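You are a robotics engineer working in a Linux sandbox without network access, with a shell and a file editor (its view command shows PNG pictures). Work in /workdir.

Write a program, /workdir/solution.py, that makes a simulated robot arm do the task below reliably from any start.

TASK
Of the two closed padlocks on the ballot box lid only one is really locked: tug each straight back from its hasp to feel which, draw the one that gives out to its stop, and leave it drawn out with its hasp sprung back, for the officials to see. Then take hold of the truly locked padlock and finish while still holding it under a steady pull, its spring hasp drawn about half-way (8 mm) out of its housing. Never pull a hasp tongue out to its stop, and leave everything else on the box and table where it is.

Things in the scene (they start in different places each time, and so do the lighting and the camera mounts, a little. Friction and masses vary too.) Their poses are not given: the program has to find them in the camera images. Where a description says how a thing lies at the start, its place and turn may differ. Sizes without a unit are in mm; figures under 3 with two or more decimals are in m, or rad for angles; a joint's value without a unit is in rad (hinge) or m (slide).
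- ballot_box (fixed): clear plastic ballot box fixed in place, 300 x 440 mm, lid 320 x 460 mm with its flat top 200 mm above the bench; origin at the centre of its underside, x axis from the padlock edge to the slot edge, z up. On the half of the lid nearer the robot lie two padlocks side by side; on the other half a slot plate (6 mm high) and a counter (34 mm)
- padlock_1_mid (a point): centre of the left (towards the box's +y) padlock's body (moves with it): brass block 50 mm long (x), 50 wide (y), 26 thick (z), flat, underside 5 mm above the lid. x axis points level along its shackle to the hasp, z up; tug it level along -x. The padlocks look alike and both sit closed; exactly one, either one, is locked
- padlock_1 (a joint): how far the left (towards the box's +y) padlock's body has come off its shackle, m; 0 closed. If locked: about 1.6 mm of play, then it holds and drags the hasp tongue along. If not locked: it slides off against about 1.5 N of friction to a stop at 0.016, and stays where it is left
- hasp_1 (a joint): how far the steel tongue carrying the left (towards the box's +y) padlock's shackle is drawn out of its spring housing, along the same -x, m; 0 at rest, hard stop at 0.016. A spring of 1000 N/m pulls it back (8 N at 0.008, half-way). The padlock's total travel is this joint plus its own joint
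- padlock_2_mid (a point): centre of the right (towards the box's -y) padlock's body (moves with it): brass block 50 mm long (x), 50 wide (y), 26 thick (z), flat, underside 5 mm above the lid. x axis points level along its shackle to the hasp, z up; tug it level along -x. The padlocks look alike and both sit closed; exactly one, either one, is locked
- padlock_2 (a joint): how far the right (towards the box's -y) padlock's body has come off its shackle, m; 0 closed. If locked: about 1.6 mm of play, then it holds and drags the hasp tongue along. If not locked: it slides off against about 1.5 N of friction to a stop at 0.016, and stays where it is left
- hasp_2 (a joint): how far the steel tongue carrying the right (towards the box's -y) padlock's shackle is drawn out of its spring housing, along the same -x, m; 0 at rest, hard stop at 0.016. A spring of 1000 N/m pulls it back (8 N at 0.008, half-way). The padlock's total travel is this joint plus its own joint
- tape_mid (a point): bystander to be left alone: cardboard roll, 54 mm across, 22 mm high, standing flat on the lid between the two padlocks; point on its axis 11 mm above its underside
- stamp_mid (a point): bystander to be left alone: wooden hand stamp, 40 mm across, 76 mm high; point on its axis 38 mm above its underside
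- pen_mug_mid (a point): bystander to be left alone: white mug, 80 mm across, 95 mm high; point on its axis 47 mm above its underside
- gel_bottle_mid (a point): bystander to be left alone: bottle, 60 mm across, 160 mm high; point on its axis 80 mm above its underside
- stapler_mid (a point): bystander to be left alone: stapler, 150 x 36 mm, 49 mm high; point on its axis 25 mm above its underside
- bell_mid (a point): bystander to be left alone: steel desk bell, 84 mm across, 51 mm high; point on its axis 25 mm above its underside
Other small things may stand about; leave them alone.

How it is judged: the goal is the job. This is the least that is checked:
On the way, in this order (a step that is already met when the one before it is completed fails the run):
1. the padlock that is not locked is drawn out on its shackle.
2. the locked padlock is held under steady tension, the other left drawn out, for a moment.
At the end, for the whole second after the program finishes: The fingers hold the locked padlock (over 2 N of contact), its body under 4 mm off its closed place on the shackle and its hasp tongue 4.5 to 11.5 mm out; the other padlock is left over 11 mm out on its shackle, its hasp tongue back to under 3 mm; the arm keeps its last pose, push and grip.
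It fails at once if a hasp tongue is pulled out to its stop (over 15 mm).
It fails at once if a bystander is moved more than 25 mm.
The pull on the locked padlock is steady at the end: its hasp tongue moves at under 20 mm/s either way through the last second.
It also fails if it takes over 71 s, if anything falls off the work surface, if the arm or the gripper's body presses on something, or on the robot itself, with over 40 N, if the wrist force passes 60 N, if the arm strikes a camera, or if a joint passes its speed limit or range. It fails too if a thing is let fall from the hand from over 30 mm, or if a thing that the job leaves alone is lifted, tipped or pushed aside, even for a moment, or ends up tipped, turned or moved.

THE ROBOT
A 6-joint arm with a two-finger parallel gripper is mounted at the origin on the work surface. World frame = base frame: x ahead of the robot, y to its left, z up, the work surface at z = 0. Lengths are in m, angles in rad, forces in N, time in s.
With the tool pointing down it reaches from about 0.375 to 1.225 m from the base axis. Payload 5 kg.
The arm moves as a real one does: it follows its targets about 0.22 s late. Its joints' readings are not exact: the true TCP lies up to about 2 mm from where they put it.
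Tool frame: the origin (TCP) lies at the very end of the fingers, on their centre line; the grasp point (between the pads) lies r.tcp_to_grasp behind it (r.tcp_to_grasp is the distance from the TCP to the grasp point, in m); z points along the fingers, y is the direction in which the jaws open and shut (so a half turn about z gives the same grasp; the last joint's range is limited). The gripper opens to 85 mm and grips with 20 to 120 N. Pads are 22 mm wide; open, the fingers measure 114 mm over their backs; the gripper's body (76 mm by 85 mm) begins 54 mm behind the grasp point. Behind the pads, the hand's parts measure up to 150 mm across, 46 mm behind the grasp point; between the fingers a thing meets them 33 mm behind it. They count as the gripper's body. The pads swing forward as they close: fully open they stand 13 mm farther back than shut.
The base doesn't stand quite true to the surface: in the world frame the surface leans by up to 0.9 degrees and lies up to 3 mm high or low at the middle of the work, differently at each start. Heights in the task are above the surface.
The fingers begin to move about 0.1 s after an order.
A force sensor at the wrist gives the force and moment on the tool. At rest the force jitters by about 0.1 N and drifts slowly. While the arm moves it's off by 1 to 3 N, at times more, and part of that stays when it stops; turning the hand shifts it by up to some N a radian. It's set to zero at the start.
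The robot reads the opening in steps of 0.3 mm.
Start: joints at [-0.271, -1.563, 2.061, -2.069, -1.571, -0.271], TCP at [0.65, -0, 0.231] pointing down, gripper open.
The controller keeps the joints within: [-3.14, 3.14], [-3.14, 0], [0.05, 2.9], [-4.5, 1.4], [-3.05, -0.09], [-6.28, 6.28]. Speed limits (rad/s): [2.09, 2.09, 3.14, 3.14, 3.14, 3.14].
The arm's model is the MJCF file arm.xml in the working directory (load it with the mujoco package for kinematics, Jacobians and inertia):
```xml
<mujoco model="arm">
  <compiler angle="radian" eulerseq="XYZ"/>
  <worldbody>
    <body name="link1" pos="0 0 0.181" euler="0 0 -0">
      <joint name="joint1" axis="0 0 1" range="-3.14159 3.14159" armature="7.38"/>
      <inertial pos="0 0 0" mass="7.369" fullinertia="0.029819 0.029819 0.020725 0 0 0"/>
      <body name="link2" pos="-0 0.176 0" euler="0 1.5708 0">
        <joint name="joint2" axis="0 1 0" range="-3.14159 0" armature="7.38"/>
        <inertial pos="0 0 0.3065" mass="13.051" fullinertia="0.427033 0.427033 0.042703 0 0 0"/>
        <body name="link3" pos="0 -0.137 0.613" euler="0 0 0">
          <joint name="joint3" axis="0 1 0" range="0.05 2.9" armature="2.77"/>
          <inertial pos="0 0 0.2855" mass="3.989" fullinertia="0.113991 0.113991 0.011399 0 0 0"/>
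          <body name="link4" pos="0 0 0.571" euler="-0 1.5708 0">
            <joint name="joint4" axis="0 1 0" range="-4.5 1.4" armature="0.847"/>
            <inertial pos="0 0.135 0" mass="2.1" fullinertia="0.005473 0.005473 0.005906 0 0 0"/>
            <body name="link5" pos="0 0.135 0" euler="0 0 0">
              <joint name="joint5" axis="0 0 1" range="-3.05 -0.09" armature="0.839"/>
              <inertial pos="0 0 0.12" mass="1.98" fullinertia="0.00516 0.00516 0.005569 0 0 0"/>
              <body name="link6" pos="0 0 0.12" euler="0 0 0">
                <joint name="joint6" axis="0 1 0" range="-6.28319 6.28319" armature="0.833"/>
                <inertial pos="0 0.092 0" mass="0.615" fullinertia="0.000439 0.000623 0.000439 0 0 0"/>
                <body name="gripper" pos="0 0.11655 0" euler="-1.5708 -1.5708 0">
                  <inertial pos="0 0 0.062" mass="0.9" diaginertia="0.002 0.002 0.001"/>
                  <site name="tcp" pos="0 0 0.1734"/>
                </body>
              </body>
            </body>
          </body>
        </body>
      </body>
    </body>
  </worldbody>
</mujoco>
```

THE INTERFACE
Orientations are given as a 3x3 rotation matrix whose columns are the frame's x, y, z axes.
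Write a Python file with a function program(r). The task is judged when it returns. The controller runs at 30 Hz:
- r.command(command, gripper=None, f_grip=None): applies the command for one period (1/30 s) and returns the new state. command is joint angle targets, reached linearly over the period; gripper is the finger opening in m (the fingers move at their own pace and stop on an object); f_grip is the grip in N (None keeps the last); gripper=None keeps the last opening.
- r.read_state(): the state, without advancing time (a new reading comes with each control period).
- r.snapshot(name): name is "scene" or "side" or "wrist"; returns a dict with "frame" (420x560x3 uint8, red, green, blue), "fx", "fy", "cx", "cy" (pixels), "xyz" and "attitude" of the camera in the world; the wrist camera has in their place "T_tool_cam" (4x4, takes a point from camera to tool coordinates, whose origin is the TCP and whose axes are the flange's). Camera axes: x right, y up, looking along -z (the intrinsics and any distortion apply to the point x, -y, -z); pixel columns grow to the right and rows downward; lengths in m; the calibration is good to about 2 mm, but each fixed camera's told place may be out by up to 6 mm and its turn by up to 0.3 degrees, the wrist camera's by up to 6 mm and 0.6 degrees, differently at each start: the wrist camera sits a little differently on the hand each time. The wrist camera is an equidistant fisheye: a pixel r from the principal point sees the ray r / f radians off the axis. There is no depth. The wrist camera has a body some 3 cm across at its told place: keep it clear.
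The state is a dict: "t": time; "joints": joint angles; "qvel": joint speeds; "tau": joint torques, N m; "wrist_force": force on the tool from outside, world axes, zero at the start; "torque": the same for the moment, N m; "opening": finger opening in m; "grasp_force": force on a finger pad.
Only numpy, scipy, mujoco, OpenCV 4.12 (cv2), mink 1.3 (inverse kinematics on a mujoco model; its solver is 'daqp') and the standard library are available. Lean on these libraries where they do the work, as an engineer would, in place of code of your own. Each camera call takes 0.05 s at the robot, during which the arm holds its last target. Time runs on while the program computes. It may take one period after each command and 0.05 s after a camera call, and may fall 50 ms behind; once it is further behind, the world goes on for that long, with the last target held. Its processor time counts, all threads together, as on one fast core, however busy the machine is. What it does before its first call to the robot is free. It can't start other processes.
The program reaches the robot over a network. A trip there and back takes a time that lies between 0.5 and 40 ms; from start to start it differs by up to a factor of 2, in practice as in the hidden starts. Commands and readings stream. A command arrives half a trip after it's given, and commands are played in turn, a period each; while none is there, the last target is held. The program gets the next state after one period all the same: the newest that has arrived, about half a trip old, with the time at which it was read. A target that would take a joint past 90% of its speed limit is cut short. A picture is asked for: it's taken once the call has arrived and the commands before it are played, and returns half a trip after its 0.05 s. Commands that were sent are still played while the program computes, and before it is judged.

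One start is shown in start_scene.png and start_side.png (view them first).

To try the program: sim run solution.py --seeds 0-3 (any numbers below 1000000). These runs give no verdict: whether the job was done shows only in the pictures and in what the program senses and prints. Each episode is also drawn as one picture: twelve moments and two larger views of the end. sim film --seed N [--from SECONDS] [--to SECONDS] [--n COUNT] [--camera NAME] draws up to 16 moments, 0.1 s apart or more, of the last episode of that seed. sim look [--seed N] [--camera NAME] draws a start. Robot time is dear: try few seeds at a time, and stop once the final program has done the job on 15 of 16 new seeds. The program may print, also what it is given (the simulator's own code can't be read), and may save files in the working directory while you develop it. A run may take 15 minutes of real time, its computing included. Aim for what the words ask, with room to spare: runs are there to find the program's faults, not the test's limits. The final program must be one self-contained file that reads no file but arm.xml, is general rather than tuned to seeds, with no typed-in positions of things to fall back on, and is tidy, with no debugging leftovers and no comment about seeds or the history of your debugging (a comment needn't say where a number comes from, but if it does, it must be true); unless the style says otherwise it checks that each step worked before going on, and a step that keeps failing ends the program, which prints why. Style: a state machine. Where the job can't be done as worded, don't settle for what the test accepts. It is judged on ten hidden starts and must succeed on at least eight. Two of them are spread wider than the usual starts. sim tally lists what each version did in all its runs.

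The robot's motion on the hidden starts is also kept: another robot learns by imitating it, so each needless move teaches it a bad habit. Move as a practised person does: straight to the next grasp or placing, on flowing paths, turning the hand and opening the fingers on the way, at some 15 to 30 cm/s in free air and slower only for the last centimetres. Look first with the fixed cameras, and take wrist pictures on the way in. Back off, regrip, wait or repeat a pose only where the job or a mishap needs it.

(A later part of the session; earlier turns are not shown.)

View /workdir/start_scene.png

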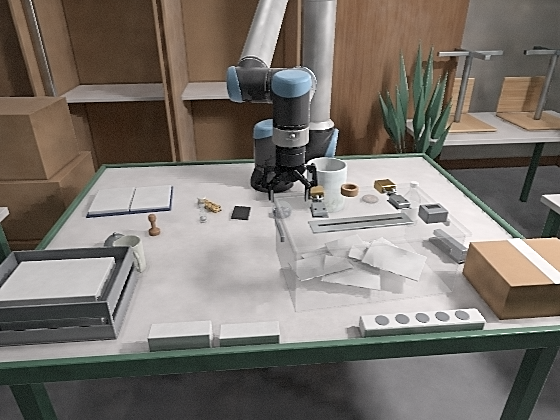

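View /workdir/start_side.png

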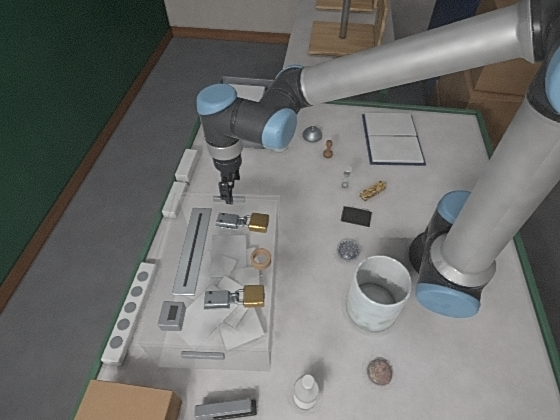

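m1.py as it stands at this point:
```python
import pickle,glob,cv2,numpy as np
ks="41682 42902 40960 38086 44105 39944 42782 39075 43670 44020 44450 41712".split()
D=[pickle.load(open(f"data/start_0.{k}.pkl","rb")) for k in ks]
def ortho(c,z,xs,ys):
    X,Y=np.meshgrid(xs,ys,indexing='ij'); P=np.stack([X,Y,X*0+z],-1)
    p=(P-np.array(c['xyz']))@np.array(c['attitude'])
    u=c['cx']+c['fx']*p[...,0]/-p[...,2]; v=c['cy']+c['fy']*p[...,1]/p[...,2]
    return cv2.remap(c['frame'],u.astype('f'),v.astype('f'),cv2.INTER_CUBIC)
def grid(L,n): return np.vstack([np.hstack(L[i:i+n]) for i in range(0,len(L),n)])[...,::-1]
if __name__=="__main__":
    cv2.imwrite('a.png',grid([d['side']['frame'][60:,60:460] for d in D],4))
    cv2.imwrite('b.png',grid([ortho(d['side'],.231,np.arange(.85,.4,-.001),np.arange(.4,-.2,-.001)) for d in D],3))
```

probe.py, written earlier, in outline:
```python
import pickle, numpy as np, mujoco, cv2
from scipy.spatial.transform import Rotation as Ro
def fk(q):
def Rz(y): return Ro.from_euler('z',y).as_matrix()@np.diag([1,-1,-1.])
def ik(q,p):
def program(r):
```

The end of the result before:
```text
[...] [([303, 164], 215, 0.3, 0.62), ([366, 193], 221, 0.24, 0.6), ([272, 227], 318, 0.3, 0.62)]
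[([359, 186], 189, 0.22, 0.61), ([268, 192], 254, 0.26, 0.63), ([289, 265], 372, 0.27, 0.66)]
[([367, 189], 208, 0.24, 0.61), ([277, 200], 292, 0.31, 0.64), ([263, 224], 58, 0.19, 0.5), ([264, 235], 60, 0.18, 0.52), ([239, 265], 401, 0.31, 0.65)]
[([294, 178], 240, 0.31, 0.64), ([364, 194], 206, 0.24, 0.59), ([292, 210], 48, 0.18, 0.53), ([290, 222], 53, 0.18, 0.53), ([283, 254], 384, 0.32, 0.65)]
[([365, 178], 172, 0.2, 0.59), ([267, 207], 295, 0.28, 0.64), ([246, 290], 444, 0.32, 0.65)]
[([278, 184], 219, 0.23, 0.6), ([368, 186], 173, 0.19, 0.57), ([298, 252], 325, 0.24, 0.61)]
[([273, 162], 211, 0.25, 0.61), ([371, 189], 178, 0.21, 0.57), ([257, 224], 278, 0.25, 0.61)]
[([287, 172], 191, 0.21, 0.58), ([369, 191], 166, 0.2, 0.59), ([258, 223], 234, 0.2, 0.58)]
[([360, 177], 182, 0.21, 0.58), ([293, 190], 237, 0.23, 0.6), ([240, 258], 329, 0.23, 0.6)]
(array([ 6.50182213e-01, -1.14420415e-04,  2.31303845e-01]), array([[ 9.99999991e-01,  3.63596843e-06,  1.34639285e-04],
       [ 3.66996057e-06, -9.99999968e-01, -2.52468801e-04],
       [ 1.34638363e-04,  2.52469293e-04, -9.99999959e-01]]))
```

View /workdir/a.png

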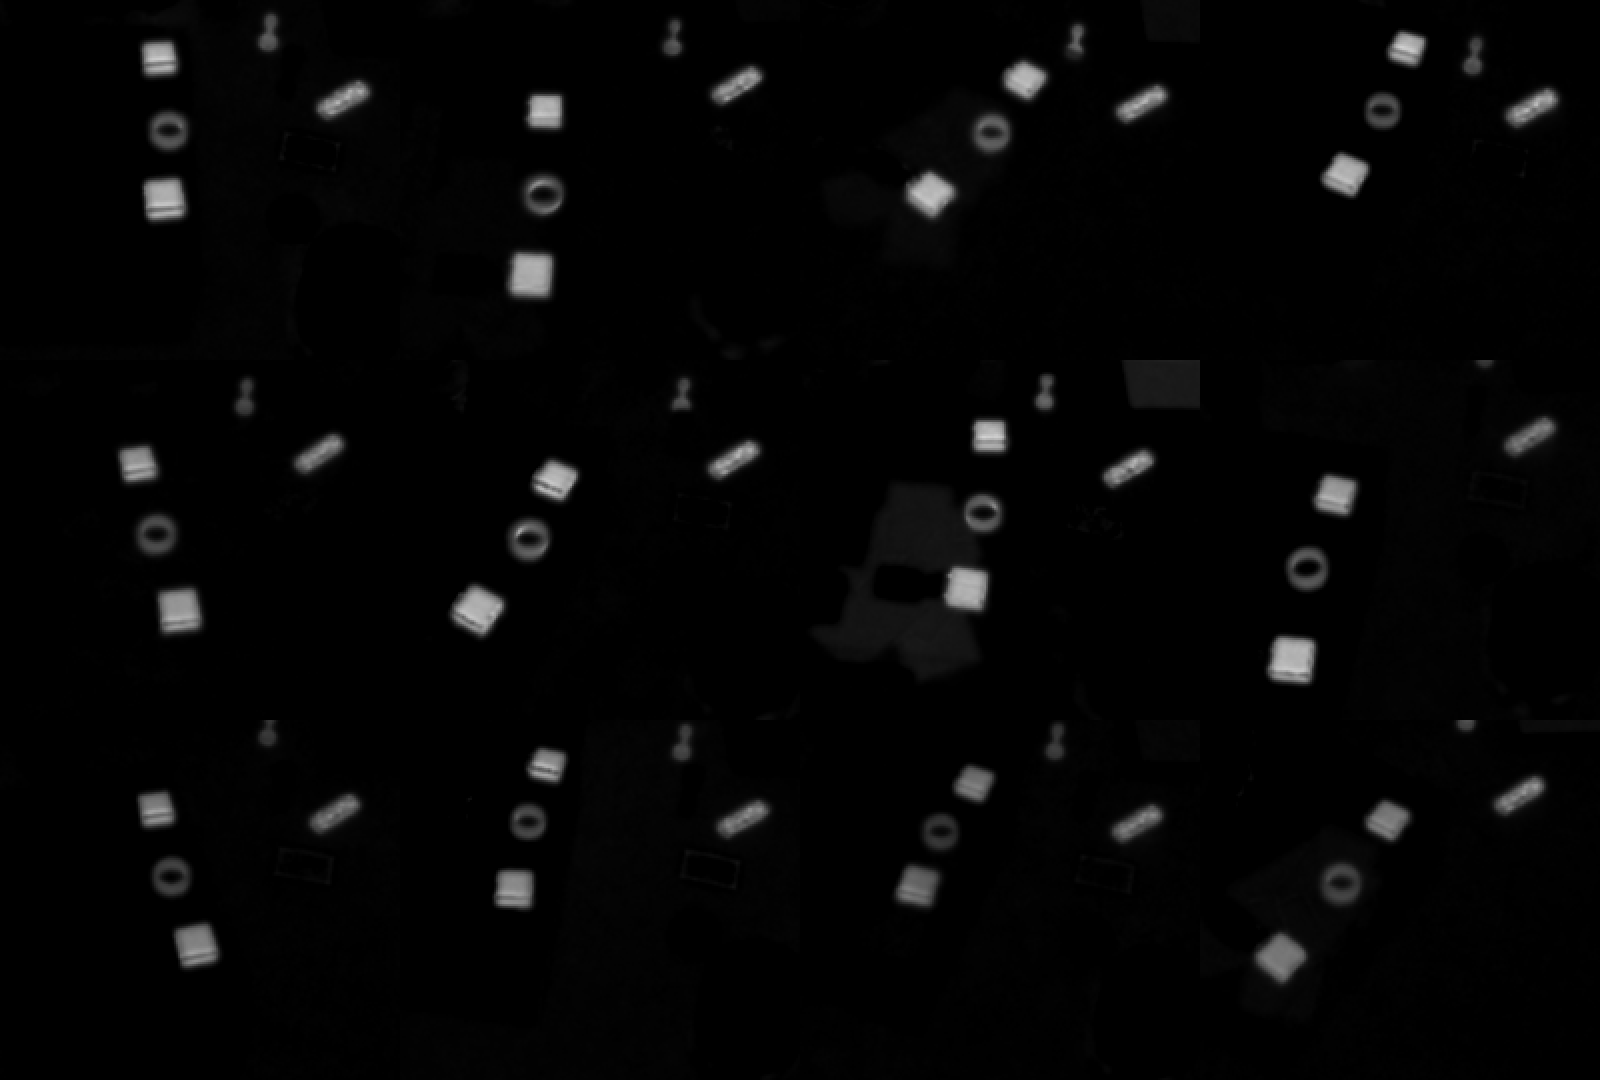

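```bash
cd /workdir; sim run probe.py --seeds 5-6; cat > m4.py <<'E'
from m1 import *
L=[]
for f in sorted(glob.glob('data/probe*')):
    o=pickle.load(open(f,'rb')); L+=[p[0]['frame'] for p in o['pics'][1:]]
cv2.imwrite('a.png',grid(L,3))
for x,p,s in o['log'][:130:3]: print(s['t'],(x*1000).round(1),(p*1000).round(1),s['wrist_force'].round(1))
E
python m4.py
```

View /workdir/a.png

```text
seed 5: ran (10.67 s)
  peaks (forces smoothed over 0.04 s; joint_speed as a share of its limit): {'wrist_N': 0.97, 'joint_speed': 0.22}
  printed:
    (array([ 6.50016881e-01, -4.63533902e-06,  2.31338725e-01]), array([[ 9.99999997e-01,  5.10991937e-07,  8.22383597e-05],
           [ 5.12896298e-07, -1.00000000e+00, -2.31565885e-05],
           [ 8.22383479e-05,  2.31566306e-05, -9.99999996e-01]]))
    [array([ 0.50390041, -0.00254517,  0.218     ]), array([0.57815554, 0.21944015, 0.218     ])]
seed 6: ran (10.63 s)
  peaks (forces smoothed over 0.04 s; joint_speed as a share of its limit): {'wrist_N': 0.93, 'joint_speed': 0.3}
  printed:
    (array([ 6.50018041e-01, -9.74122857e-06,  2.31347056e-01]), array([[ 9.99999995e-01, -3.75914528e-06,  9.90861643e-05],
           [-3.75578367e-06, -9.99999999e-01, -3.39263642e-05],
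           [ 9.90862918e-05,  3.39259919e-05, -9.99999995e-01]]))
    [array([ 0.45972397, -0.10800456,  0.218     ]), array([0.46516056, 0.16733776, 0.218     ])]
seed 5 drawn, picture: /workdir/pics/film_14_5.png
seed 6 drawn, picture: /workdir/pics/film_14_6.png
2 run
0.1667 [650.   -0.  232.1   0. ] [650.   -0.  231.3] [0.  0.1 0. ]
0.2667 [650.   -0.  241.9   0. ] [650.    0.  231.5] [-0.1  0.3 -0.4]
0.3667 [650.   -0.  258.4   0. ] [649.9   0.  234.3] [ 0.2  0.3 -0.8]
0.4667 [650.   -0.  275.8   0. ] [649.9   0.  242.6] [ 0.  -0.8 -1.4]
0.5667 [650.   -0.  288.4   0. ] [650.1  -0.  255.5] [ 0.2 -0.1  0. ]
0.6667 [ 6.497e+02 -2.000e-01  2.913e+02 -0.000e+00] [ 6.503e+02 -1.000e-01  2.698e+02] [ 0.1 -0.6  0.2]
0.7667 [ 6.452e+02 -2.800e+00  2.913e+02 -5.000e-01] [ 6.503e+02 -2.000e-01  2.808e+02] [-0.7 -0.3  1.8]
0.8667 [635.9  -8.  291.2  -1.5] [648.9  -0.9 286.6] [0.7 0.4 1. ]
0.9667 [622.8 -15.5 291.2  -2.8] [644.4  -3.4 289.3] [-0.1  0.8 -0.1]
1.0667 [606.6 -24.6 291.   -4.5] [636.3  -7.9 290.4] [-0.   0.1 -0.6]
1.1667 [588.2 -35.1 290.9  -6.4] [624.8 -14.6 290.9] [0.9 0.6 1. ]
1.2667 [568.4 -46.3 290.8  -8.5] [610.2 -23.1 291.2] [ 0.8 -0.4  0.7]
1.3667 [548.1 -57.9 290.6 -10.6] [593.1 -33.  291.3] [ 0.7 -0.4 -0.3]
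1.4667 [528.  -69.2 290.5 -12.7] [574.4 -43.8 291.3] [0.3 0.7 0.1]
1.5667 [509.1 -80.  290.3 -14.6] [554.9 -55.  291.3] [ 0.5 -1.8  1.3]
1.6667 [492.  -89.7 290.2 -16.4] [535.3 -66.1 291.2] [-1.5 -0.1  0.2]
1.7667 [477.8 -97.7 290.1 -17.9] [516.6 -76.7 291. ] [-0.6  0.2 -0.1]
1.8667 [ 467.2 -103.8  290.1  -19. ] [499.5 -86.3 290.8] [-1.  -0.3  0.2]
1.9667 [ 461.  -107.3  290.   -19.6] [484.9 -94.4 290.6] [-0.9 -0.4 -0.8]
2.0667 [ 459.7 -108.   290.   -19.7] [ 473.7 -100.6  290.5] [-1.1 -0.7 -0.3]
2.1667 [ 459.7 -108.   290.   -19.7] [ 466.5 -104.5  290.2] [-0.2 -0.2 -0.2]
2.2667 [ 459.7 -108.   290.   -19.7] [ 462.7 -106.4  290.1] [-0.5  0.1 -0.2]
2.3667 [ 459.7 -108.   290.   -19.7] [ 461.1 -107.3  290.1] [-0.5  0.2 -0.3]
2.4667 [ 459.7 -108.   290.   -19.7] [ 460.3 -107.7  290. ] [-0.   0.2  0.3]
2.6417 [ 459.7 -108.   289.4  -19.7] [ 459.9 -107.9  290. ] [ 0.1  0.  -0. ]
2.7417 [ 459.7 -108.   282.2  -19.7] [ 459.8 -108.   289.9] [0.2 0.2 0.1]
2.8417 [ 459.7 -108.   271.3  -19.7] [ 459.9 -108.   287.8] [-0.  -0.4  0.7]
2.9417 [ 459.7 -108.   262.2  -19.7] [ 459.9 -108.1  281.9] [-0.4 -0.6 -0.2]
3.0417 [ 459.7 -108.   260.   -19.7] [ 459.9 -108.1  273.8] [-0.5  0.7 -0.1]
3.1417 [ 459.7 -108.   260.   -19.7] [ 459.7 -108.   266.9] [ 0.3  0.9 -0. ]
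3.2417 [ 459.7 -108.   260.   -19.7] [ 459.7 -108.   263.1] [0.1 0.3 0.2]
3.3417 [ 459.7 -108.   260.   -19.7] [ 459.7 -108.   261.4] [ 0.1  0.4 -0. ]
3.4417 [ 459.7 -108.   260.   -19.7] [ 459.7 -108.   260.6] [0.2 0.  0.1]
3.625 [ 459.7 -108.   259.5  -19.7] [ 459.7 -108.   260.1] [-0.1 -0.4  0.1]
3.725 [ 459.7 -108.   253.5  -19.7] [ 459.7 -108.   259.9] [ 0.1 -0.4  0.4]
3.825 [ 459.7 -108.   244.4  -19.7] [ 459.8 -108.   258.2] [-0.1 -0.4  0.5]
3.925 [ 459.7 -108.   236.9  -19.7] [ 459.9 -108.1  253.3] [ 0.3  0.4 -0.4]
4.025 [ 459.7 -108.   235.   -19.7] [ 459.8 -108.1  246.5] [-0.3 -0.2  0. ]
4.125 [ 459.7 -108.   235.   -19.7] [ 459.7 -108.   240.7] [-0.4 -0.2 -0.8]
4.225 [ 459.7 -108.   235.   -19.7] [ 459.7 -108.   237.6] [ 0.4 -0.2  0.1]
4.325 [ 459.7 -108.   235.   -19.7] [ 459.7 -108.   236.1] [-0.3  0.   0.2]
4.425 [ 459.7 -108.   235.   -19.7] [ 459.7 -108.   235.5] [-0.2  0.1 -0. ]
4.6083 [ 459.7 -108.   236.   -19.7] [ 459.7 -108.   235.1] [-0.1 -0.3  0. ]
4.7083 [ 459.7 -108.   248.   -19.7] [ 459.7 -107.9  235.3] [-0.4 -0.3 -0.3]
```

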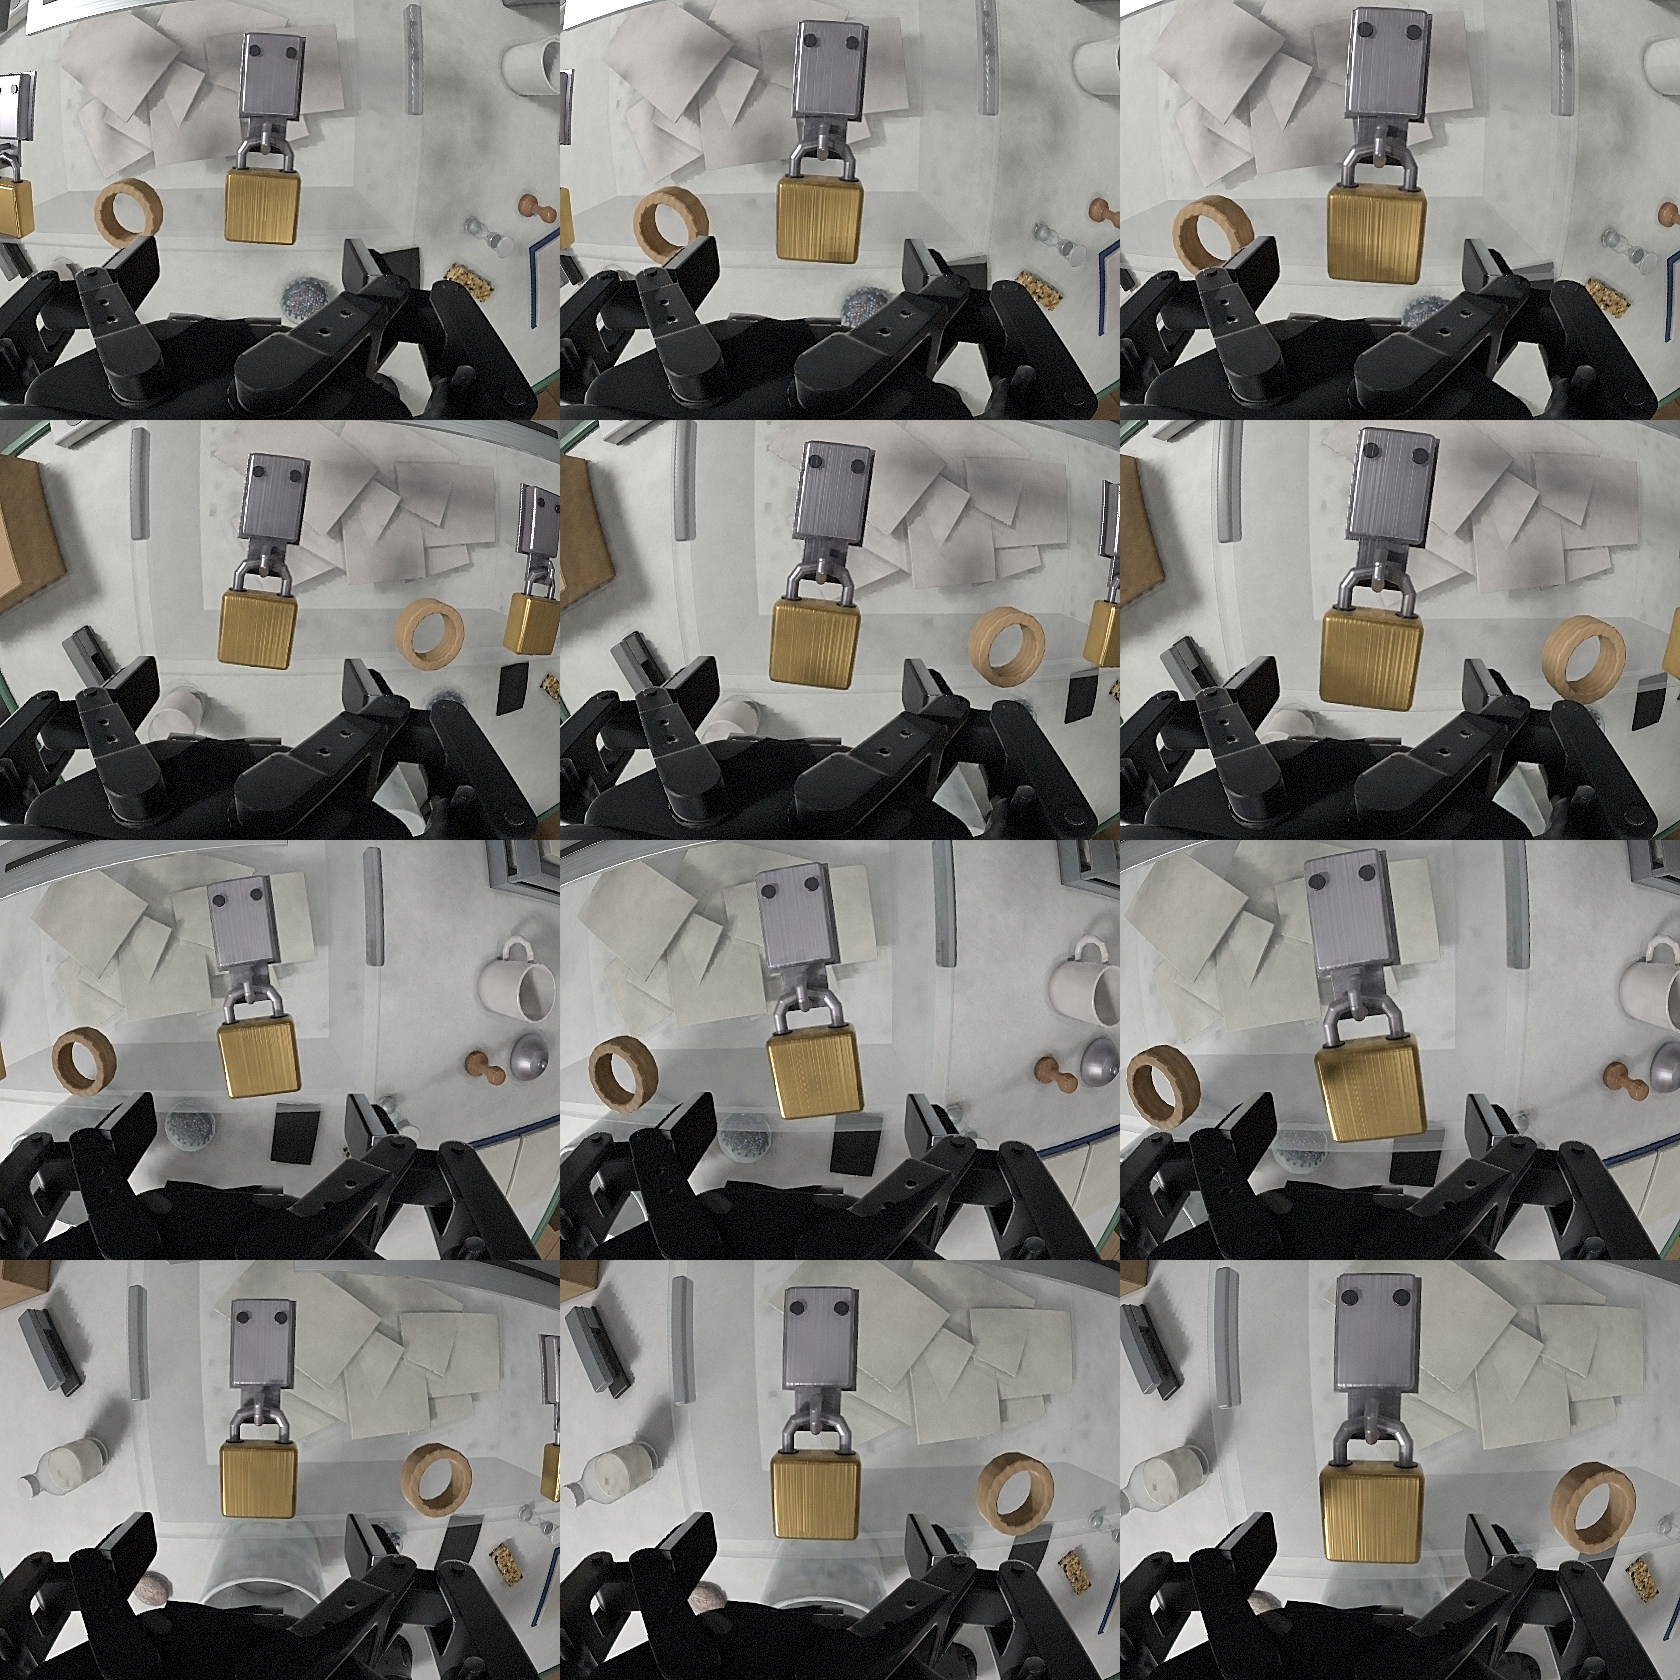

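```bash
cd /workdir; cat > solution.py <<'E'
"""Feel which of two padlocks is locked, draw the other out, and hold the locked one under tension.

The hand always points down, so a pose is (x, y, z, yaw), for the TCP and for a padlock alike.
"""
import itertools
from dataclasses import dataclass

import cv2
import mujoco
import numpy as np
from scipy.optimize import least_squares
from scipy.spatial.transform import Rotation

DT = 1 / 30
UP = np.array([0.0, 0.0, 1.0, 0.0])

# Padlocks and hasps
BODY_HALF = np.array([0.025, 0.025, 0.013])
BODY_ROUNDING = 0.003
BODY_Z = 0.218                  # height of a body's centre above the bench
PLAY = 0.0016                   # free travel of the locked body
SLIDE = 0.016                   # free travel of the unlocked body
SPRING = 1000.0                 # N/m
HASP_GOAL = 0.008

# Hand
PAD_HALF_WIDTH = 0.011
PAD_SETBACK = 0.013             # of the fully open finger tips, behind the TCP
CLEAR_OPENING = 0.074
GRIP_FORCE = 50.0
GRASP_DEPTH = 0.008             # TCP below the body's centre
CRUISE_Z = 0.290
CRUISE_SPEED = 0.20             # mean over a stroke; the peak is 1.5 times this

# Pulling
TUG = 0.008                     # travel that tells a locked padlock from an unlocked one
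LOCKED_FORCE = 3.8              # pull after a tug above which a padlock is locked
OVERDRAW = 0.0055               # hasp travel that shows the unlocked body to be at its stop
MAX_PULL = 12.5                 # the spring gives 16 N at the hasp's stop
BUMP_FORCE = 12.0
MAX_TRIES = 3


class Failure(Exception):
    """The job cannot go on."""


def yaw_matrix(yaw):
    c, s = np.cos(yaw), np.sin(yaw)
    return np.array([[c, -s, 0.0], [s, c, 0.0], [0.0, 0.0, 1.0]])


def ease(u):
    u = min(max(u, 0.0), 1.0)
    return u * u * (3 - 2 * u)


# ---------------------------------------------------------------- vision

class View:
    """A picture together with the pose of the camera that took it."""

    def __init__(self, shot, xyz, attitude, fisheye=False):
        self.frame = shot["frame"]
        self.focal = np.array([shot["fx"], -shot["fy"]])
        self.centre = np.array([shot["cx"], shot["cy"]])
        self.xyz, self.attitude, self.fisheye = np.asarray(xyz), np.asarray(attitude), fisheye

    def flatten(self, points):
        """Points projected on the plane at unit distance before the camera."""
        local = (points - self.xyz) @ self.attitude
        return local[..., :2] / -local[..., 2:]

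    def project(self, points):
        flat = self.flatten(points)
        if self.fisheye:
            radius = np.hypot(flat[..., :1], flat[..., 1:]) + 1e-9
            flat = flat * np.arctan(radius) / radius
        return flat * self.focal + self.centre

    def unproject(self, pixels):
        """Pixels as points of the plane at unit distance before the camera."""
        flat = (pixels - self.centre) / self.focal
        if self.fisheye:
            angle = np.hypot(flat[..., :1], flat[..., 1:]) + 1e-9
            flat = flat * np.tan(angle) / angle
        return flat

    def point_at_height(self, pixel, z):
        ray = self.attitude @ np.append(self.unproject(pixel), -1.0)
        return self.xyz + ray * (z - self.xyz[2]) / ray[2]


def yellowness(frame):
    """Per-pixel measure that is zero on grey things and highest on brass."""
    _, green, blue = cv2.split(cv2.GaussianBlur(frame.astype(np.float32), (5, 5), 0.8))
    yellow = (green - blue) / (green + 10)
    return yellow - np.median(yellow[::6, ::6])


def brass_blobs(view):
    """Yield (world point, outline in pixels) of each yellow patch of about a padlock's size."""
    zoom, margin = 3, 4
    yellow = yellowness(view.frame)
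    mask = cv2.morphologyEx((yellow > 0.13).astype(np.uint8), cv2.MORPH_OPEN, np.ones((3, 3)))
    count, labels, stats, centroids = cv2.connectedComponentsWithStats(mask)
    for i in range(1, count):
        left, top, width, height, area = stats[i]
        point = view.point_at_height(centroids[i], BODY_Z)
        side = 2 * BODY_HALF[0] * view.focal[0] / np.linalg.norm(point - view.xyz)
        if not (0.4 < area / side**2 < 2.5 and 0.3 < np.hypot(*point[:2]) < 1.2):
            continue
        corner = np.maximum([left - margin, top - margin], 0)
        window = np.s_[corner[1]:top + height + margin, corner[0]:left + width + margin]
        level = 0.5 * np.median(yellow[window][labels[window] == i])
        patch = cv2.resize(yellow[window], None, fx=zoom, fy=zoom) > level
        contours, _ = cv2.findContours(patch.astype(np.uint8), cv2.RETR_EXTERNAL, cv2.CHAIN_APPROX_NONE)
        contour = max(contours, key=cv2.contourArea)
        middle = cv2.getRectSubPix(yellow, (3, 3), tuple(centroids[i])).mean()
        if middle > 1.3 * level:  # solid, unlike the tape roll
            yield point, (contour[::len(contour) // 120 + 1, 0] + 0.5) / zoom - 0.5 + corner


def fit_body(view, outline, guess, height_weight):
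    """Fit the block's silhouette to an outline. Returns the pose and the mean misfit in m."""
    flat = view.unproject(outline)
    core = np.array(list(itertools.product((-1, 1), repeat=3))) * (BODY_HALF - BODY_ROUNDING)

    def misfit(pose):
        corners = view.flatten(pose[:3] + core @ yaw_matrix(pose[3]).T)
        hull = corners[cv2.convexHull(corners.astype(np.float32), returnPoints=False)[:, 0]]
        normals = (np.roll(hull, -1, axis=0) - hull)[:, ::-1] * (1, -1)
        normals /= np.linalg.norm(normals, axis=1, keepdims=True)
        outside = (flat @ normals.T - (hull * normals).sum(axis=1)).max(axis=1)
        depth = (view.xyz - pose[:3]) @ view.attitude[:, 2]
        return np.append(outside * depth - BODY_ROUNDING, height_weight * (pose[2] - BODY_Z))

    fit = least_squares(misfit, guess, x_scale=(1, 1, 1, 30), loss="soft_l1", f_scale=0.0005, max_nfev=20)
    return fit.x, np.abs(fit.fun[:-1]).mean()


def find_padlocks(view):
    """Poses of both padlocks in a fixed camera's view, or None."""
    blocks = []
    for point, outline in brass_blobs(view):
        fits = [fit_body(view, outline, np.append(point, yaw), 100.0) for yaw in (-0.4, 0.4)]
        blocks.append(min(fits, key=lambda fit: fit[1]))
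    blocks = sorted((b for b in blocks if b[1] < 0.002), key=lambda b: b[0][1])
    pairs = [(a, b) for a, b in itertools.combinations(blocks, 2)
             if 0.14 < np.linalg.norm(a[0][:2] - b[0][:2]) < 0.41]
    if not pairs:
        return None
    (right, _), (left, _) = min(pairs, key=lambda pair: pair[0][1] + pair[1][1])
    box_yaw = np.arctan2(right[0] - left[0], left[1] - right[1])
    for pose in (right, left):  # a square outline leaves the yaw open by quarter turns
        pose[3] = box_yaw + (pose[3] - box_yaw + np.pi / 4) % (np.pi / 2) - np.pi / 4
    return [right, left]


def refine_padlock(view, guess):
    """Pose of the padlock expected near `guess` in a wrist view, or None."""
    for point, outline in brass_blobs(view):
        if np.linalg.norm(point[:2] - guess[:2]) < 0.04:
            pose, misfit = fit_body(view, outline, np.append(point, guess[3]), 0.3)
            if misfit < 0.001 and abs(pose[3] - guess[3]) < 0.35 and abs(pose[2] - BODY_Z) < 0.015:
                return pose
    return None


def wrist_mount(shots, opening):
    """The wrist camera's pose on the hand, shifted so that it sees the fully open pads where they are."""
    mount = np.array(shots[0]["T_tool_cam"])
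    view = View(shots[0], mount[:3, 3], mount[:3, :3], fisheye=True)
    # Only the fingers are dark in all the pictures.
    grey = np.max([cv2.cvtColor(shot["frame"], cv2.COLOR_RGB2GRAY) for shot in shots], axis=0)
    grey = cv2.GaussianBlur(np.minimum(grey, 110).astype(np.float32), (7, 7), 1.2)

    x, y, z = PAD_HALF_WIDTH, opening / 2, -PAD_SETBACK
    edges = [(np.linspace((-0.8 * x, y, z), (0.8 * x, y, z), 8), (0, -1, 0)),
             (np.linspace((-x, y, z - 0.004), (-x, y, z - 0.02), 4), (-1, 0, 0)),
             (np.linspace((x, y + 0.001, z), (x, y + 0.005, z), 3), (1, 0, 0))]
    probes = np.array([[(point + reach * np.array(outward)) * (1, side, 1)
                        for points, outward in edges for point in points for side in (-1, 1)]
                       for reach in (0.0008, -0.0008)])
    shift = np.zeros(3)
    for step, span in ((0.0016, 5), (0.0004, 3)):
        shifts = shift + step * (np.indices([2 * span + 1] * 3).reshape(3, -1).T - span)
        outer, inner = (cv2.remap(grey, view.project(points - shifts[:, None]).astype(np.float32),
                                  None, cv2.INTER_LINEAR) for points in probes)
        shift = shifts[np.argmax((outer - inner).mean(axis=1))]
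    mount[:3, 3] += shift
    return mount
E
cat > t1.py <<'E'
from m1 import *
from solution import *
from probe import fk
import time
np.set_printoptions(suppress=True,precision=1,linewidth=160)
U=np.array([1e3,1e3,1e3,57.3]);L=[]
for d in D:
    v=View(d['side'],d['side']['xyz'],d['side']['attitude']);t=time.process_time();P=find_padlocks(v);t1=time.process_time()
    m=wrist_mount([d['wrist']],.0855);t2=time.process_time()
    print(P and [p*U for p in P],round(t1-t,3),[round(1e3*min(fit_body(v,o,np.append(p,y),100)[1] for y in(-.4,.4)),2) for p,o in brass_blobs(v)],(m-d['wrist']['T_tool_cam'])[:3,3]*1e3,round(t2-t1,3))
    w=View(d['wrist'],m[:3,3],m[:3,:3],True);im=cv2.resize(w.frame,None,fx=2,fy=2)
    for s in(-1,1): cv2.polylines(im,[(w.project(np.array([[.011,s*.05,-.013],[.011,s*.0427,-.013],[-.011,s*.0427,-.013],[-.011,s*.0427,-.04]]))*2+.5).round().astype('i')],False,(255,0,0))
    L.append(im[440:720,200:800])
cv2.imwrite('a.png',grid(L,3))
for f in sorted(glob.glob('data/probe*')):
    o=pickle.load(open(f,'rb'));c=o['side'];P=find_padlocks(View(c,c['xyz'],c['attitude']));print([p*U for p in P])
    m=wrist_mount([p[0] for p in o['pics'][:2]],.0855);print((m-d['wrist']['T_tool_cam'])[:3,3]*1e3)
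    for i,(s,q) in enumerate(o['pics'][1:]):
        p,R=fk(q);v=View(s,p+R@m[:3,3],R@m[:3,:3],True);t=time.process_time();x=refine_padlock(v,P[i//3]);print(x is not None and x*U,round(time.process_time()-t,3),[round(1e3*fit_body(v,o,np.append(p,P[i//3][3]),.3)[1],2) for p,o in brass_blobs(v)])
E
OMP_NUM_THREADS=1 python t1.py
```

View /workdir/a.png

```text
[array([ 522. , -110.4,  218. ,    9.1]), array([481.3, 141.6, 218. ,  10.4])] 0.032 [np.float64(1.76), np.float64(1.7)] [ 4.  -0.8  3.6] 0.007
None 0.039 [np.float64(10.91), np.float64(3.06), np.float64(1.98)] [3.6 5.2 2. ] 0.007
None 0.044 [np.float64(2.07), np.float64(2.05), np.float64(10.75)] [5.6 0.  0. ] 0.006
None 0.035 [np.float64(13.47), np.float64(2.43), np.float64(2.66)] [-0.4  0.8  3.6] 0.006
None 0.023 [np.float64(2.16), np.float64(1.82)] [-0.4  0.8 -3.6] 0.007
None 0.028 [np.float64(2.12), np.float64(1.92)] [-4.4 -0.4 -1.6] 0.007
None 0.028 [np.float64(2.44), np.float64(1.44)] [ 0.4 -1.2  6.8] 0.007
None 0.024 [np.float64(2.44), np.float64(2.06)] [0.8 2.8 2.4] 0.006
None 0.028 [np.float64(2.15), np.float64(2.1)] [2.8 2.8 2.4] 0.006
None 0.027 [np.float64(2.42), np.float64(2.47)] [ 0.  -1.6  2.8] 0.006
None 0.023 [np.float64(2.36), np.float64(1.86)] [ 4.4  4.8 -1.6] 0.006
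None 0.023 [np.float64(2.49), np.float64(2.35)] [ 4.4 -0.8 -1.2] 0.006
Traceback (most recent call last):
  File "/workdir/t1.py", line 16, in <module>
    o=pickle.load(open(f,'rb'));c=o['side'];P=find_padlocks(View(c,c['xyz'],c['attitude']));print([p*U for p in P])
                                                                                                                ^
TypeError: 'NoneType' object is not iterable
```

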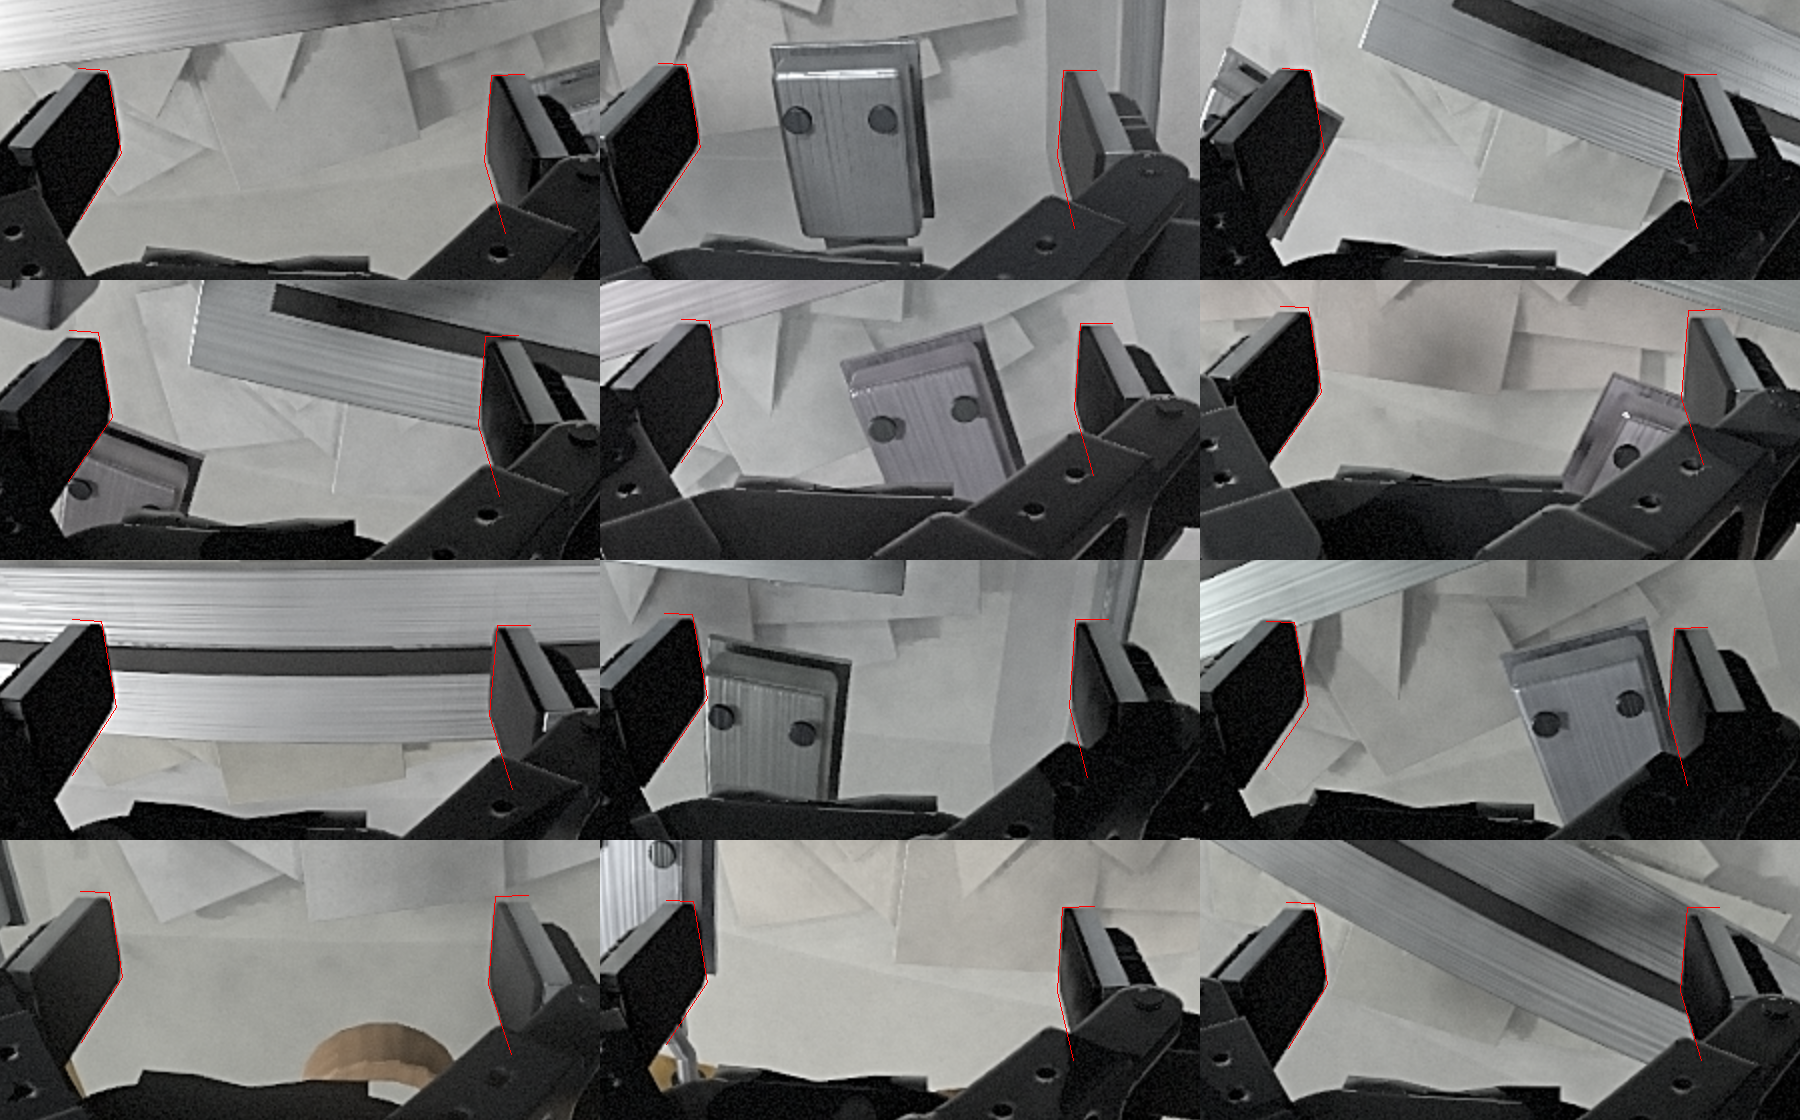

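```bash
cd /workdir; cat > t2.py <<'E'
from m1 import *
from solution import *
from probe import fk
L=[]
def draw(v,o,pose,h):
    c=o.mean(0).astype(int)-h;k=300/(2*h);im=cv2.resize(v.frame[c[1]:c[1]+2*h,c[0]:c[0]+2*h],(300,300),interpolation=0)
    for p in o: cv2.circle(im,tuple(((p-c+.5)*k).astype(int).tolist()),1,(255,0,0),-1)
    C=np.array(list(itertools.product((-1,1),repeat=3)))*BODY_HALF
    u=((v.project(pose[:3]+C@yaw_matrix(pose[3]).T)-c+.5)*k).astype('i');cv2.polylines(im,[cv2.convexHull(u)],True,(0,0,255));L.append(im)
for d in D[:6]:
    v=View(d['side'],d['side']['xyz'],d['side']['attitude'])
    for p,o in brass_blobs(v):
        x,e=min((fit_body(v,o,np.append(p,y),100) for y in(-.4,.4)),key=lambda a:a[1])
        if e<.005:draw(v,o,x,18)
for f in sorted(glob.glob('data/probe*')):
    o=pickle.load(open(f,'rb'));m=wrist_mount([p[0] for p in o['pics'][:2]],.0855)
    for i,(s,q) in enumerate(o['pics'][1:]):
        p,R=fk(q);v=View(s,p+R@m[:3,3],R@m[:3,:3],True)
        for pt,ol in brass_blobs(v):
            if np.linalg.norm(pt[:2]-p[:2])<.04:
                x,e=fit_body(v,ol,np.append(pt,o['yaw']),.3);print((x*[1e3,1e3,1e3,57.3]).round(1),round(e*1e3,2));draw(v,ol,x,70)
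cv2.imwrite('a.png',grid(L[:len(L)//6*6],6))
E
python t2.py
```

View /workdir/a.png

```text
[500.8  -2.2 207.8 -22.4] 0.65
[500.7  -2.2 208.8 -22.4] 0.73
[500.9  -2.5 210.4 -22.6] 0.76
[574.4 223.3 210.1 -26.2] 0.67
[574.5 223.  211.7 -25.7] 0.72
[574.6 222.8 213.5 -25.9] 0.73
[ 456.8 -107.5  209.2    7.8] 0.63
[ 457.  -107.7  211.2    7.7] 0.68
[ 457.5 -108.   213.2    7.5] 0.69
[461.1 168.5 211.8  -2.2] 0.69
[461.  167.9 212.7  -1.7] 0.74
[461.4 167.6 214.5  -1.4] 0.74
```

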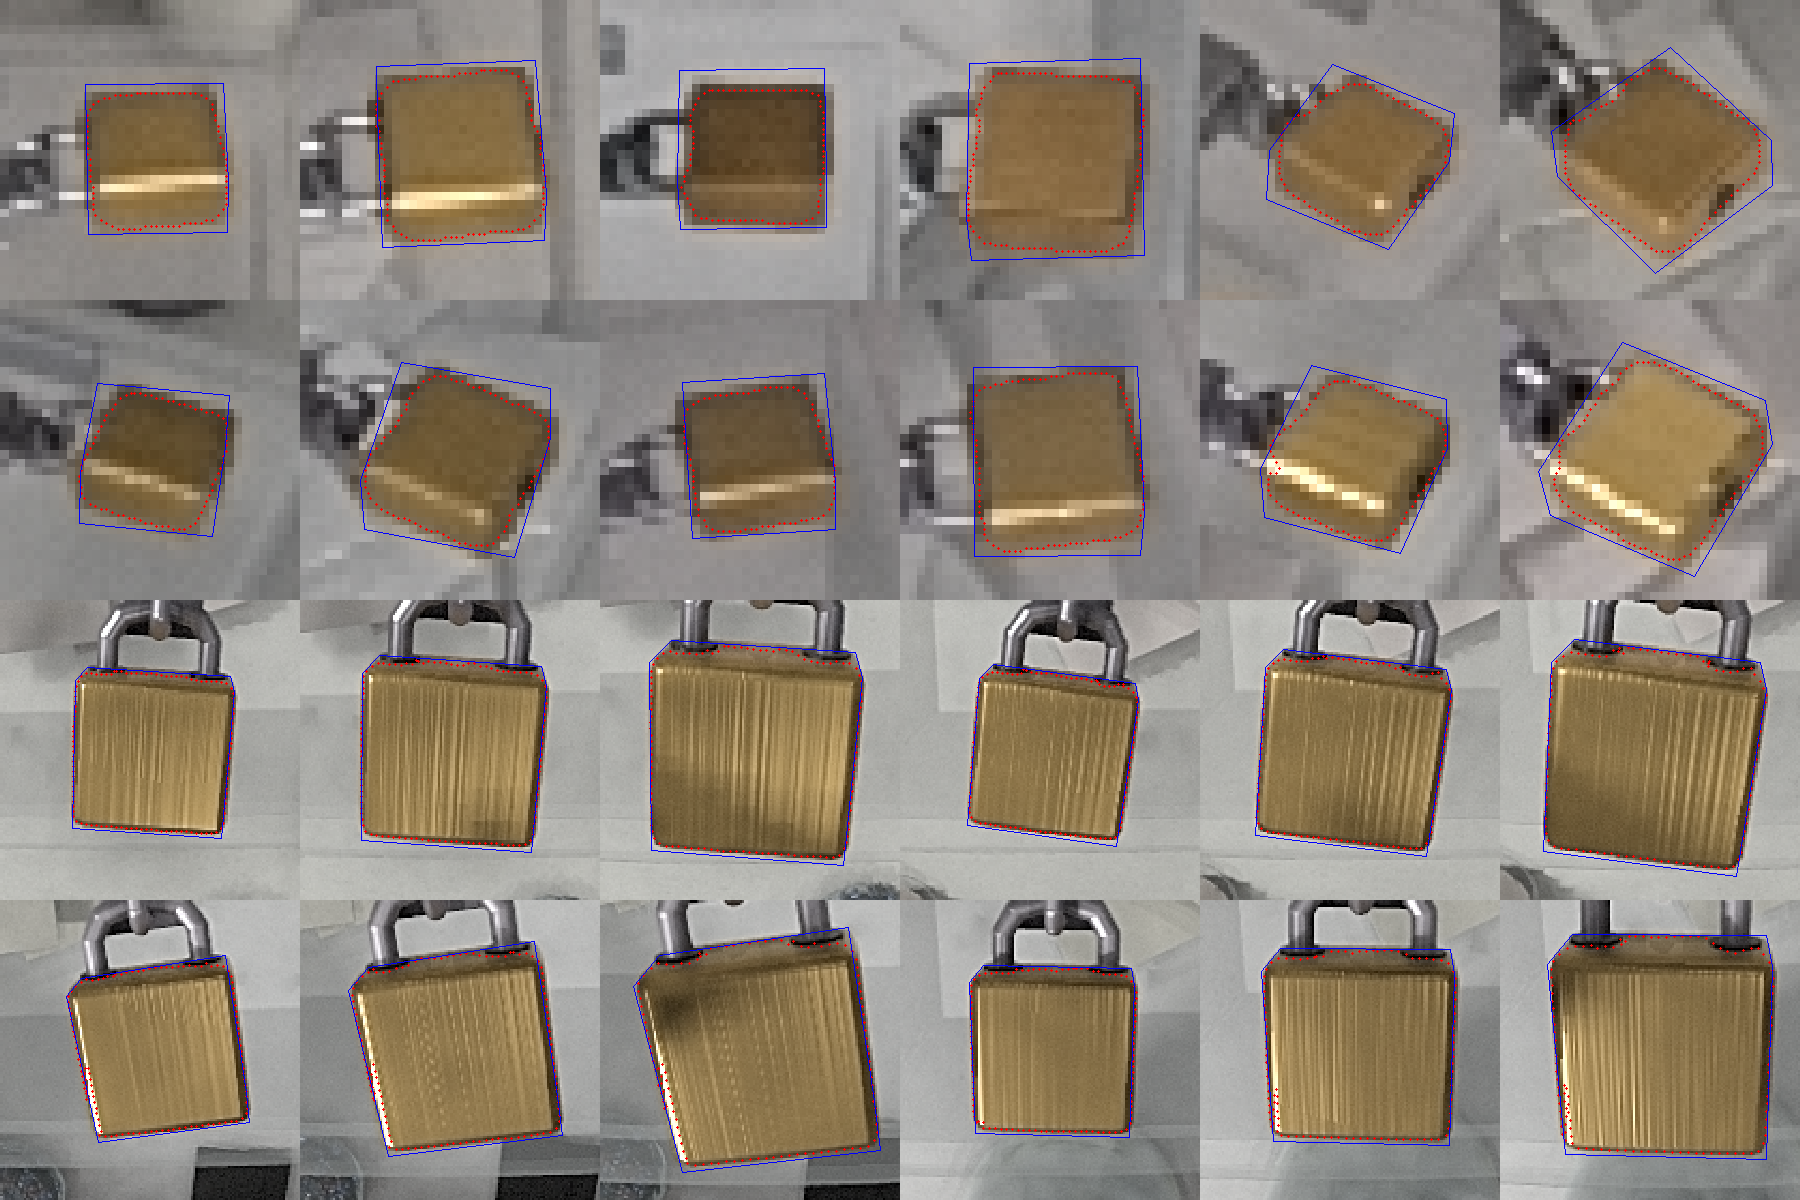

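```bash
cd /workdir; python - <<'E'
s=open('solution.py').read()
s=s.replace('''        contour = max(contours, key=cv2.contourArea)
''','''        hull = cv2.convexHull(max(contours, key=cv2.contourArea))[:, 0]
''')
s=s.replace('''(contour[::len(contour) // 120 + 1, 0] + 0.5) / zoom - 0.5 + corner''','''(spread_along(hull, 80) + 0.5) / zoom - 0.5 + corner''')
s=s.replace('''def brass_blobs(view):''','''def spread_along(polygon, count):
    """Evenly spaced points round a closed polygon."""
    ring = np.vstack([polygon, polygon[:1]])
    run = np.append(0, np.cumsum(np.linalg.norm(np.diff(ring, axis=0), axis=1)))
    at = np.linspace(0, run[-1], count, endpoint=False)
    return np.column_stack([np.interp(at, run, axis) for axis in ring.T])


def brass_blobs(view):''')
s=s.replace("np.append(outside * depth - BODY_ROUNDING, height_weight * (pose[2] - BODY_Z))","np.append((outside + OUTLINE_INSET / view.focal[0]) * depth - BODY_ROUNDING,\n                         height_weight * (pose[2] - BODY_Z))")
s=s.replace("HASP_GOAL = 0.008\n","HASP_GOAL = 0.008\nOUTLINE_INSET = 0.7             # pixels by which the brass colour ends short of the body's edge\n")
open('solution.py','w').write(s)
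E
OMP_NUM_THREADS=1 python t1.py | sed 's/np.float64//g'
```

```text
[array([ 522. , -109.3,  218. ,   13.8]), array([481.4, 142.3, 218. ,  15.5])] 0.038 [(0.66), (0.7)] [ 4.  -0.8  3.6] 0.007
[array([526.1,   9.8, 218. ,   3.5]), array([514.1, 272.1, 218. ,   1.4])] 0.038 [(10.88), (1.09), (0.53)] [3.6 5.2 2. ] 0.007
[array([432.6, -84.6, 218. , -30. ]), array([540.5, 141.2, 218. , -31.7])] 0.04 [(0.87), (0.72), (10.3)] [5.6 0.  0. ] 0.007
[array([ 434.5, -161.7,  218. ,  -10.8]), array([494.7,  96.7, 218. , -16.2])] 0.037 [(16.96), (0.77), (0.84)] [-0.4  0.8  3.6] 0.007
[array([520.1, -32.1, 218. ,  15.5]), array([446.4, 206.9, 218. ,  10.9])] 0.026 [(0.59), (0.52)] [-0.4  0.8 -3.6] 0.007
[array([504.3,  -3. , 218. , -22.2]), array([578.4, 219.2, 218. , -24.5])] 0.023 [(0.66), (0.61)] [-4.4 -0.4 -1.6] 0.007
[array([ 459.9, -108.2,  218. ,    7.6]), array([465.3, 167.1, 218. ,  -3.4])] 0.022 [(0.74), (1.03)] [ 0.4 -1.2  6.8] 0.008
[array([516.5,  57.9, 218. ,  -8. ]), array([538.7, 306.1, 218. ,  -0.3])] 0.025 [(0.59), (0.58)] [0.8 2.8 2.4] 0.007
[array([516.4, -60.7, 218. ,  14.5]), array([441. , 172.3, 218. ,  16.4])] 0.025 [(0.61), (0.56)] [2.8 2.8 2.4] 0.008
[array([ 558.1, -119.6,  218. ,   -7.2]), array([566.9, 122.9, 218. ,   6.8])] 0.024 [(0.65), (0.61)] [ 0.  -1.6  2.8] 0.007
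[array([ 505.1, -110.8,  218. ,  -15. ]), array([560.5,  97.2, 218. ,  -5.9])] 0.028 [(0.65), (0.65)] [ 4.4  4.8 -1.6] 0.007
[array([446.6,  -8.2, 218. , -26.5]), array([568.7, 228.2, 218. , -35.4])] 0.023 [(0.84), (0.64)] [ 4.4 -0.8 -1.2] 0.007
[array([504.4,  -3.1, 218. , -23.1]), array([578.4, 219.2, 218. , -24.5])]
[-4.4 -0.4 -1.6]
[502.2  -3.1 213.  -22.2] 0.008 [(0.56), (4.31), (6.22)]
[502.   -3.  212.8 -22.2] 0.007 [(0.62)]
[502.   -3.2 213.5 -22.4] 0.009 [(0.59)]
[576.1 222.2 215.9 -25.8] 0.006 [(0.5), (0.52)]
[575.8 222.2 215.8 -25.6] 0.008 [(1.47), (0.56), (4.48)]
[575.9 222.  216.6 -25.5] 0.008 [(4.04), (0.52)]
[array([ 459.9, -108.1,  218. ,    7.7]), array([465.3, 167.1, 218. ,  -3.4])]
[ 1.2 -0.8  5.2]
[ 459.  -107.8  215.6    7.4] 0.006 [(0.5), (6.19)]
[ 459.1 -108.   216.2    7.3] 0.007 [(0.46), (6.04)]
[ 459.2 -108.2  217.     7.2] 0.008 [(0.44)]
[462.8 168.1 216.6  -2.4] 0.007 [(3.81), (0.59)]
[462.7 167.7 217.   -2.3] 0.006 [(0.58)]
[463.1 167.4 218.   -2.2] 0.007 [(0.51)]
```

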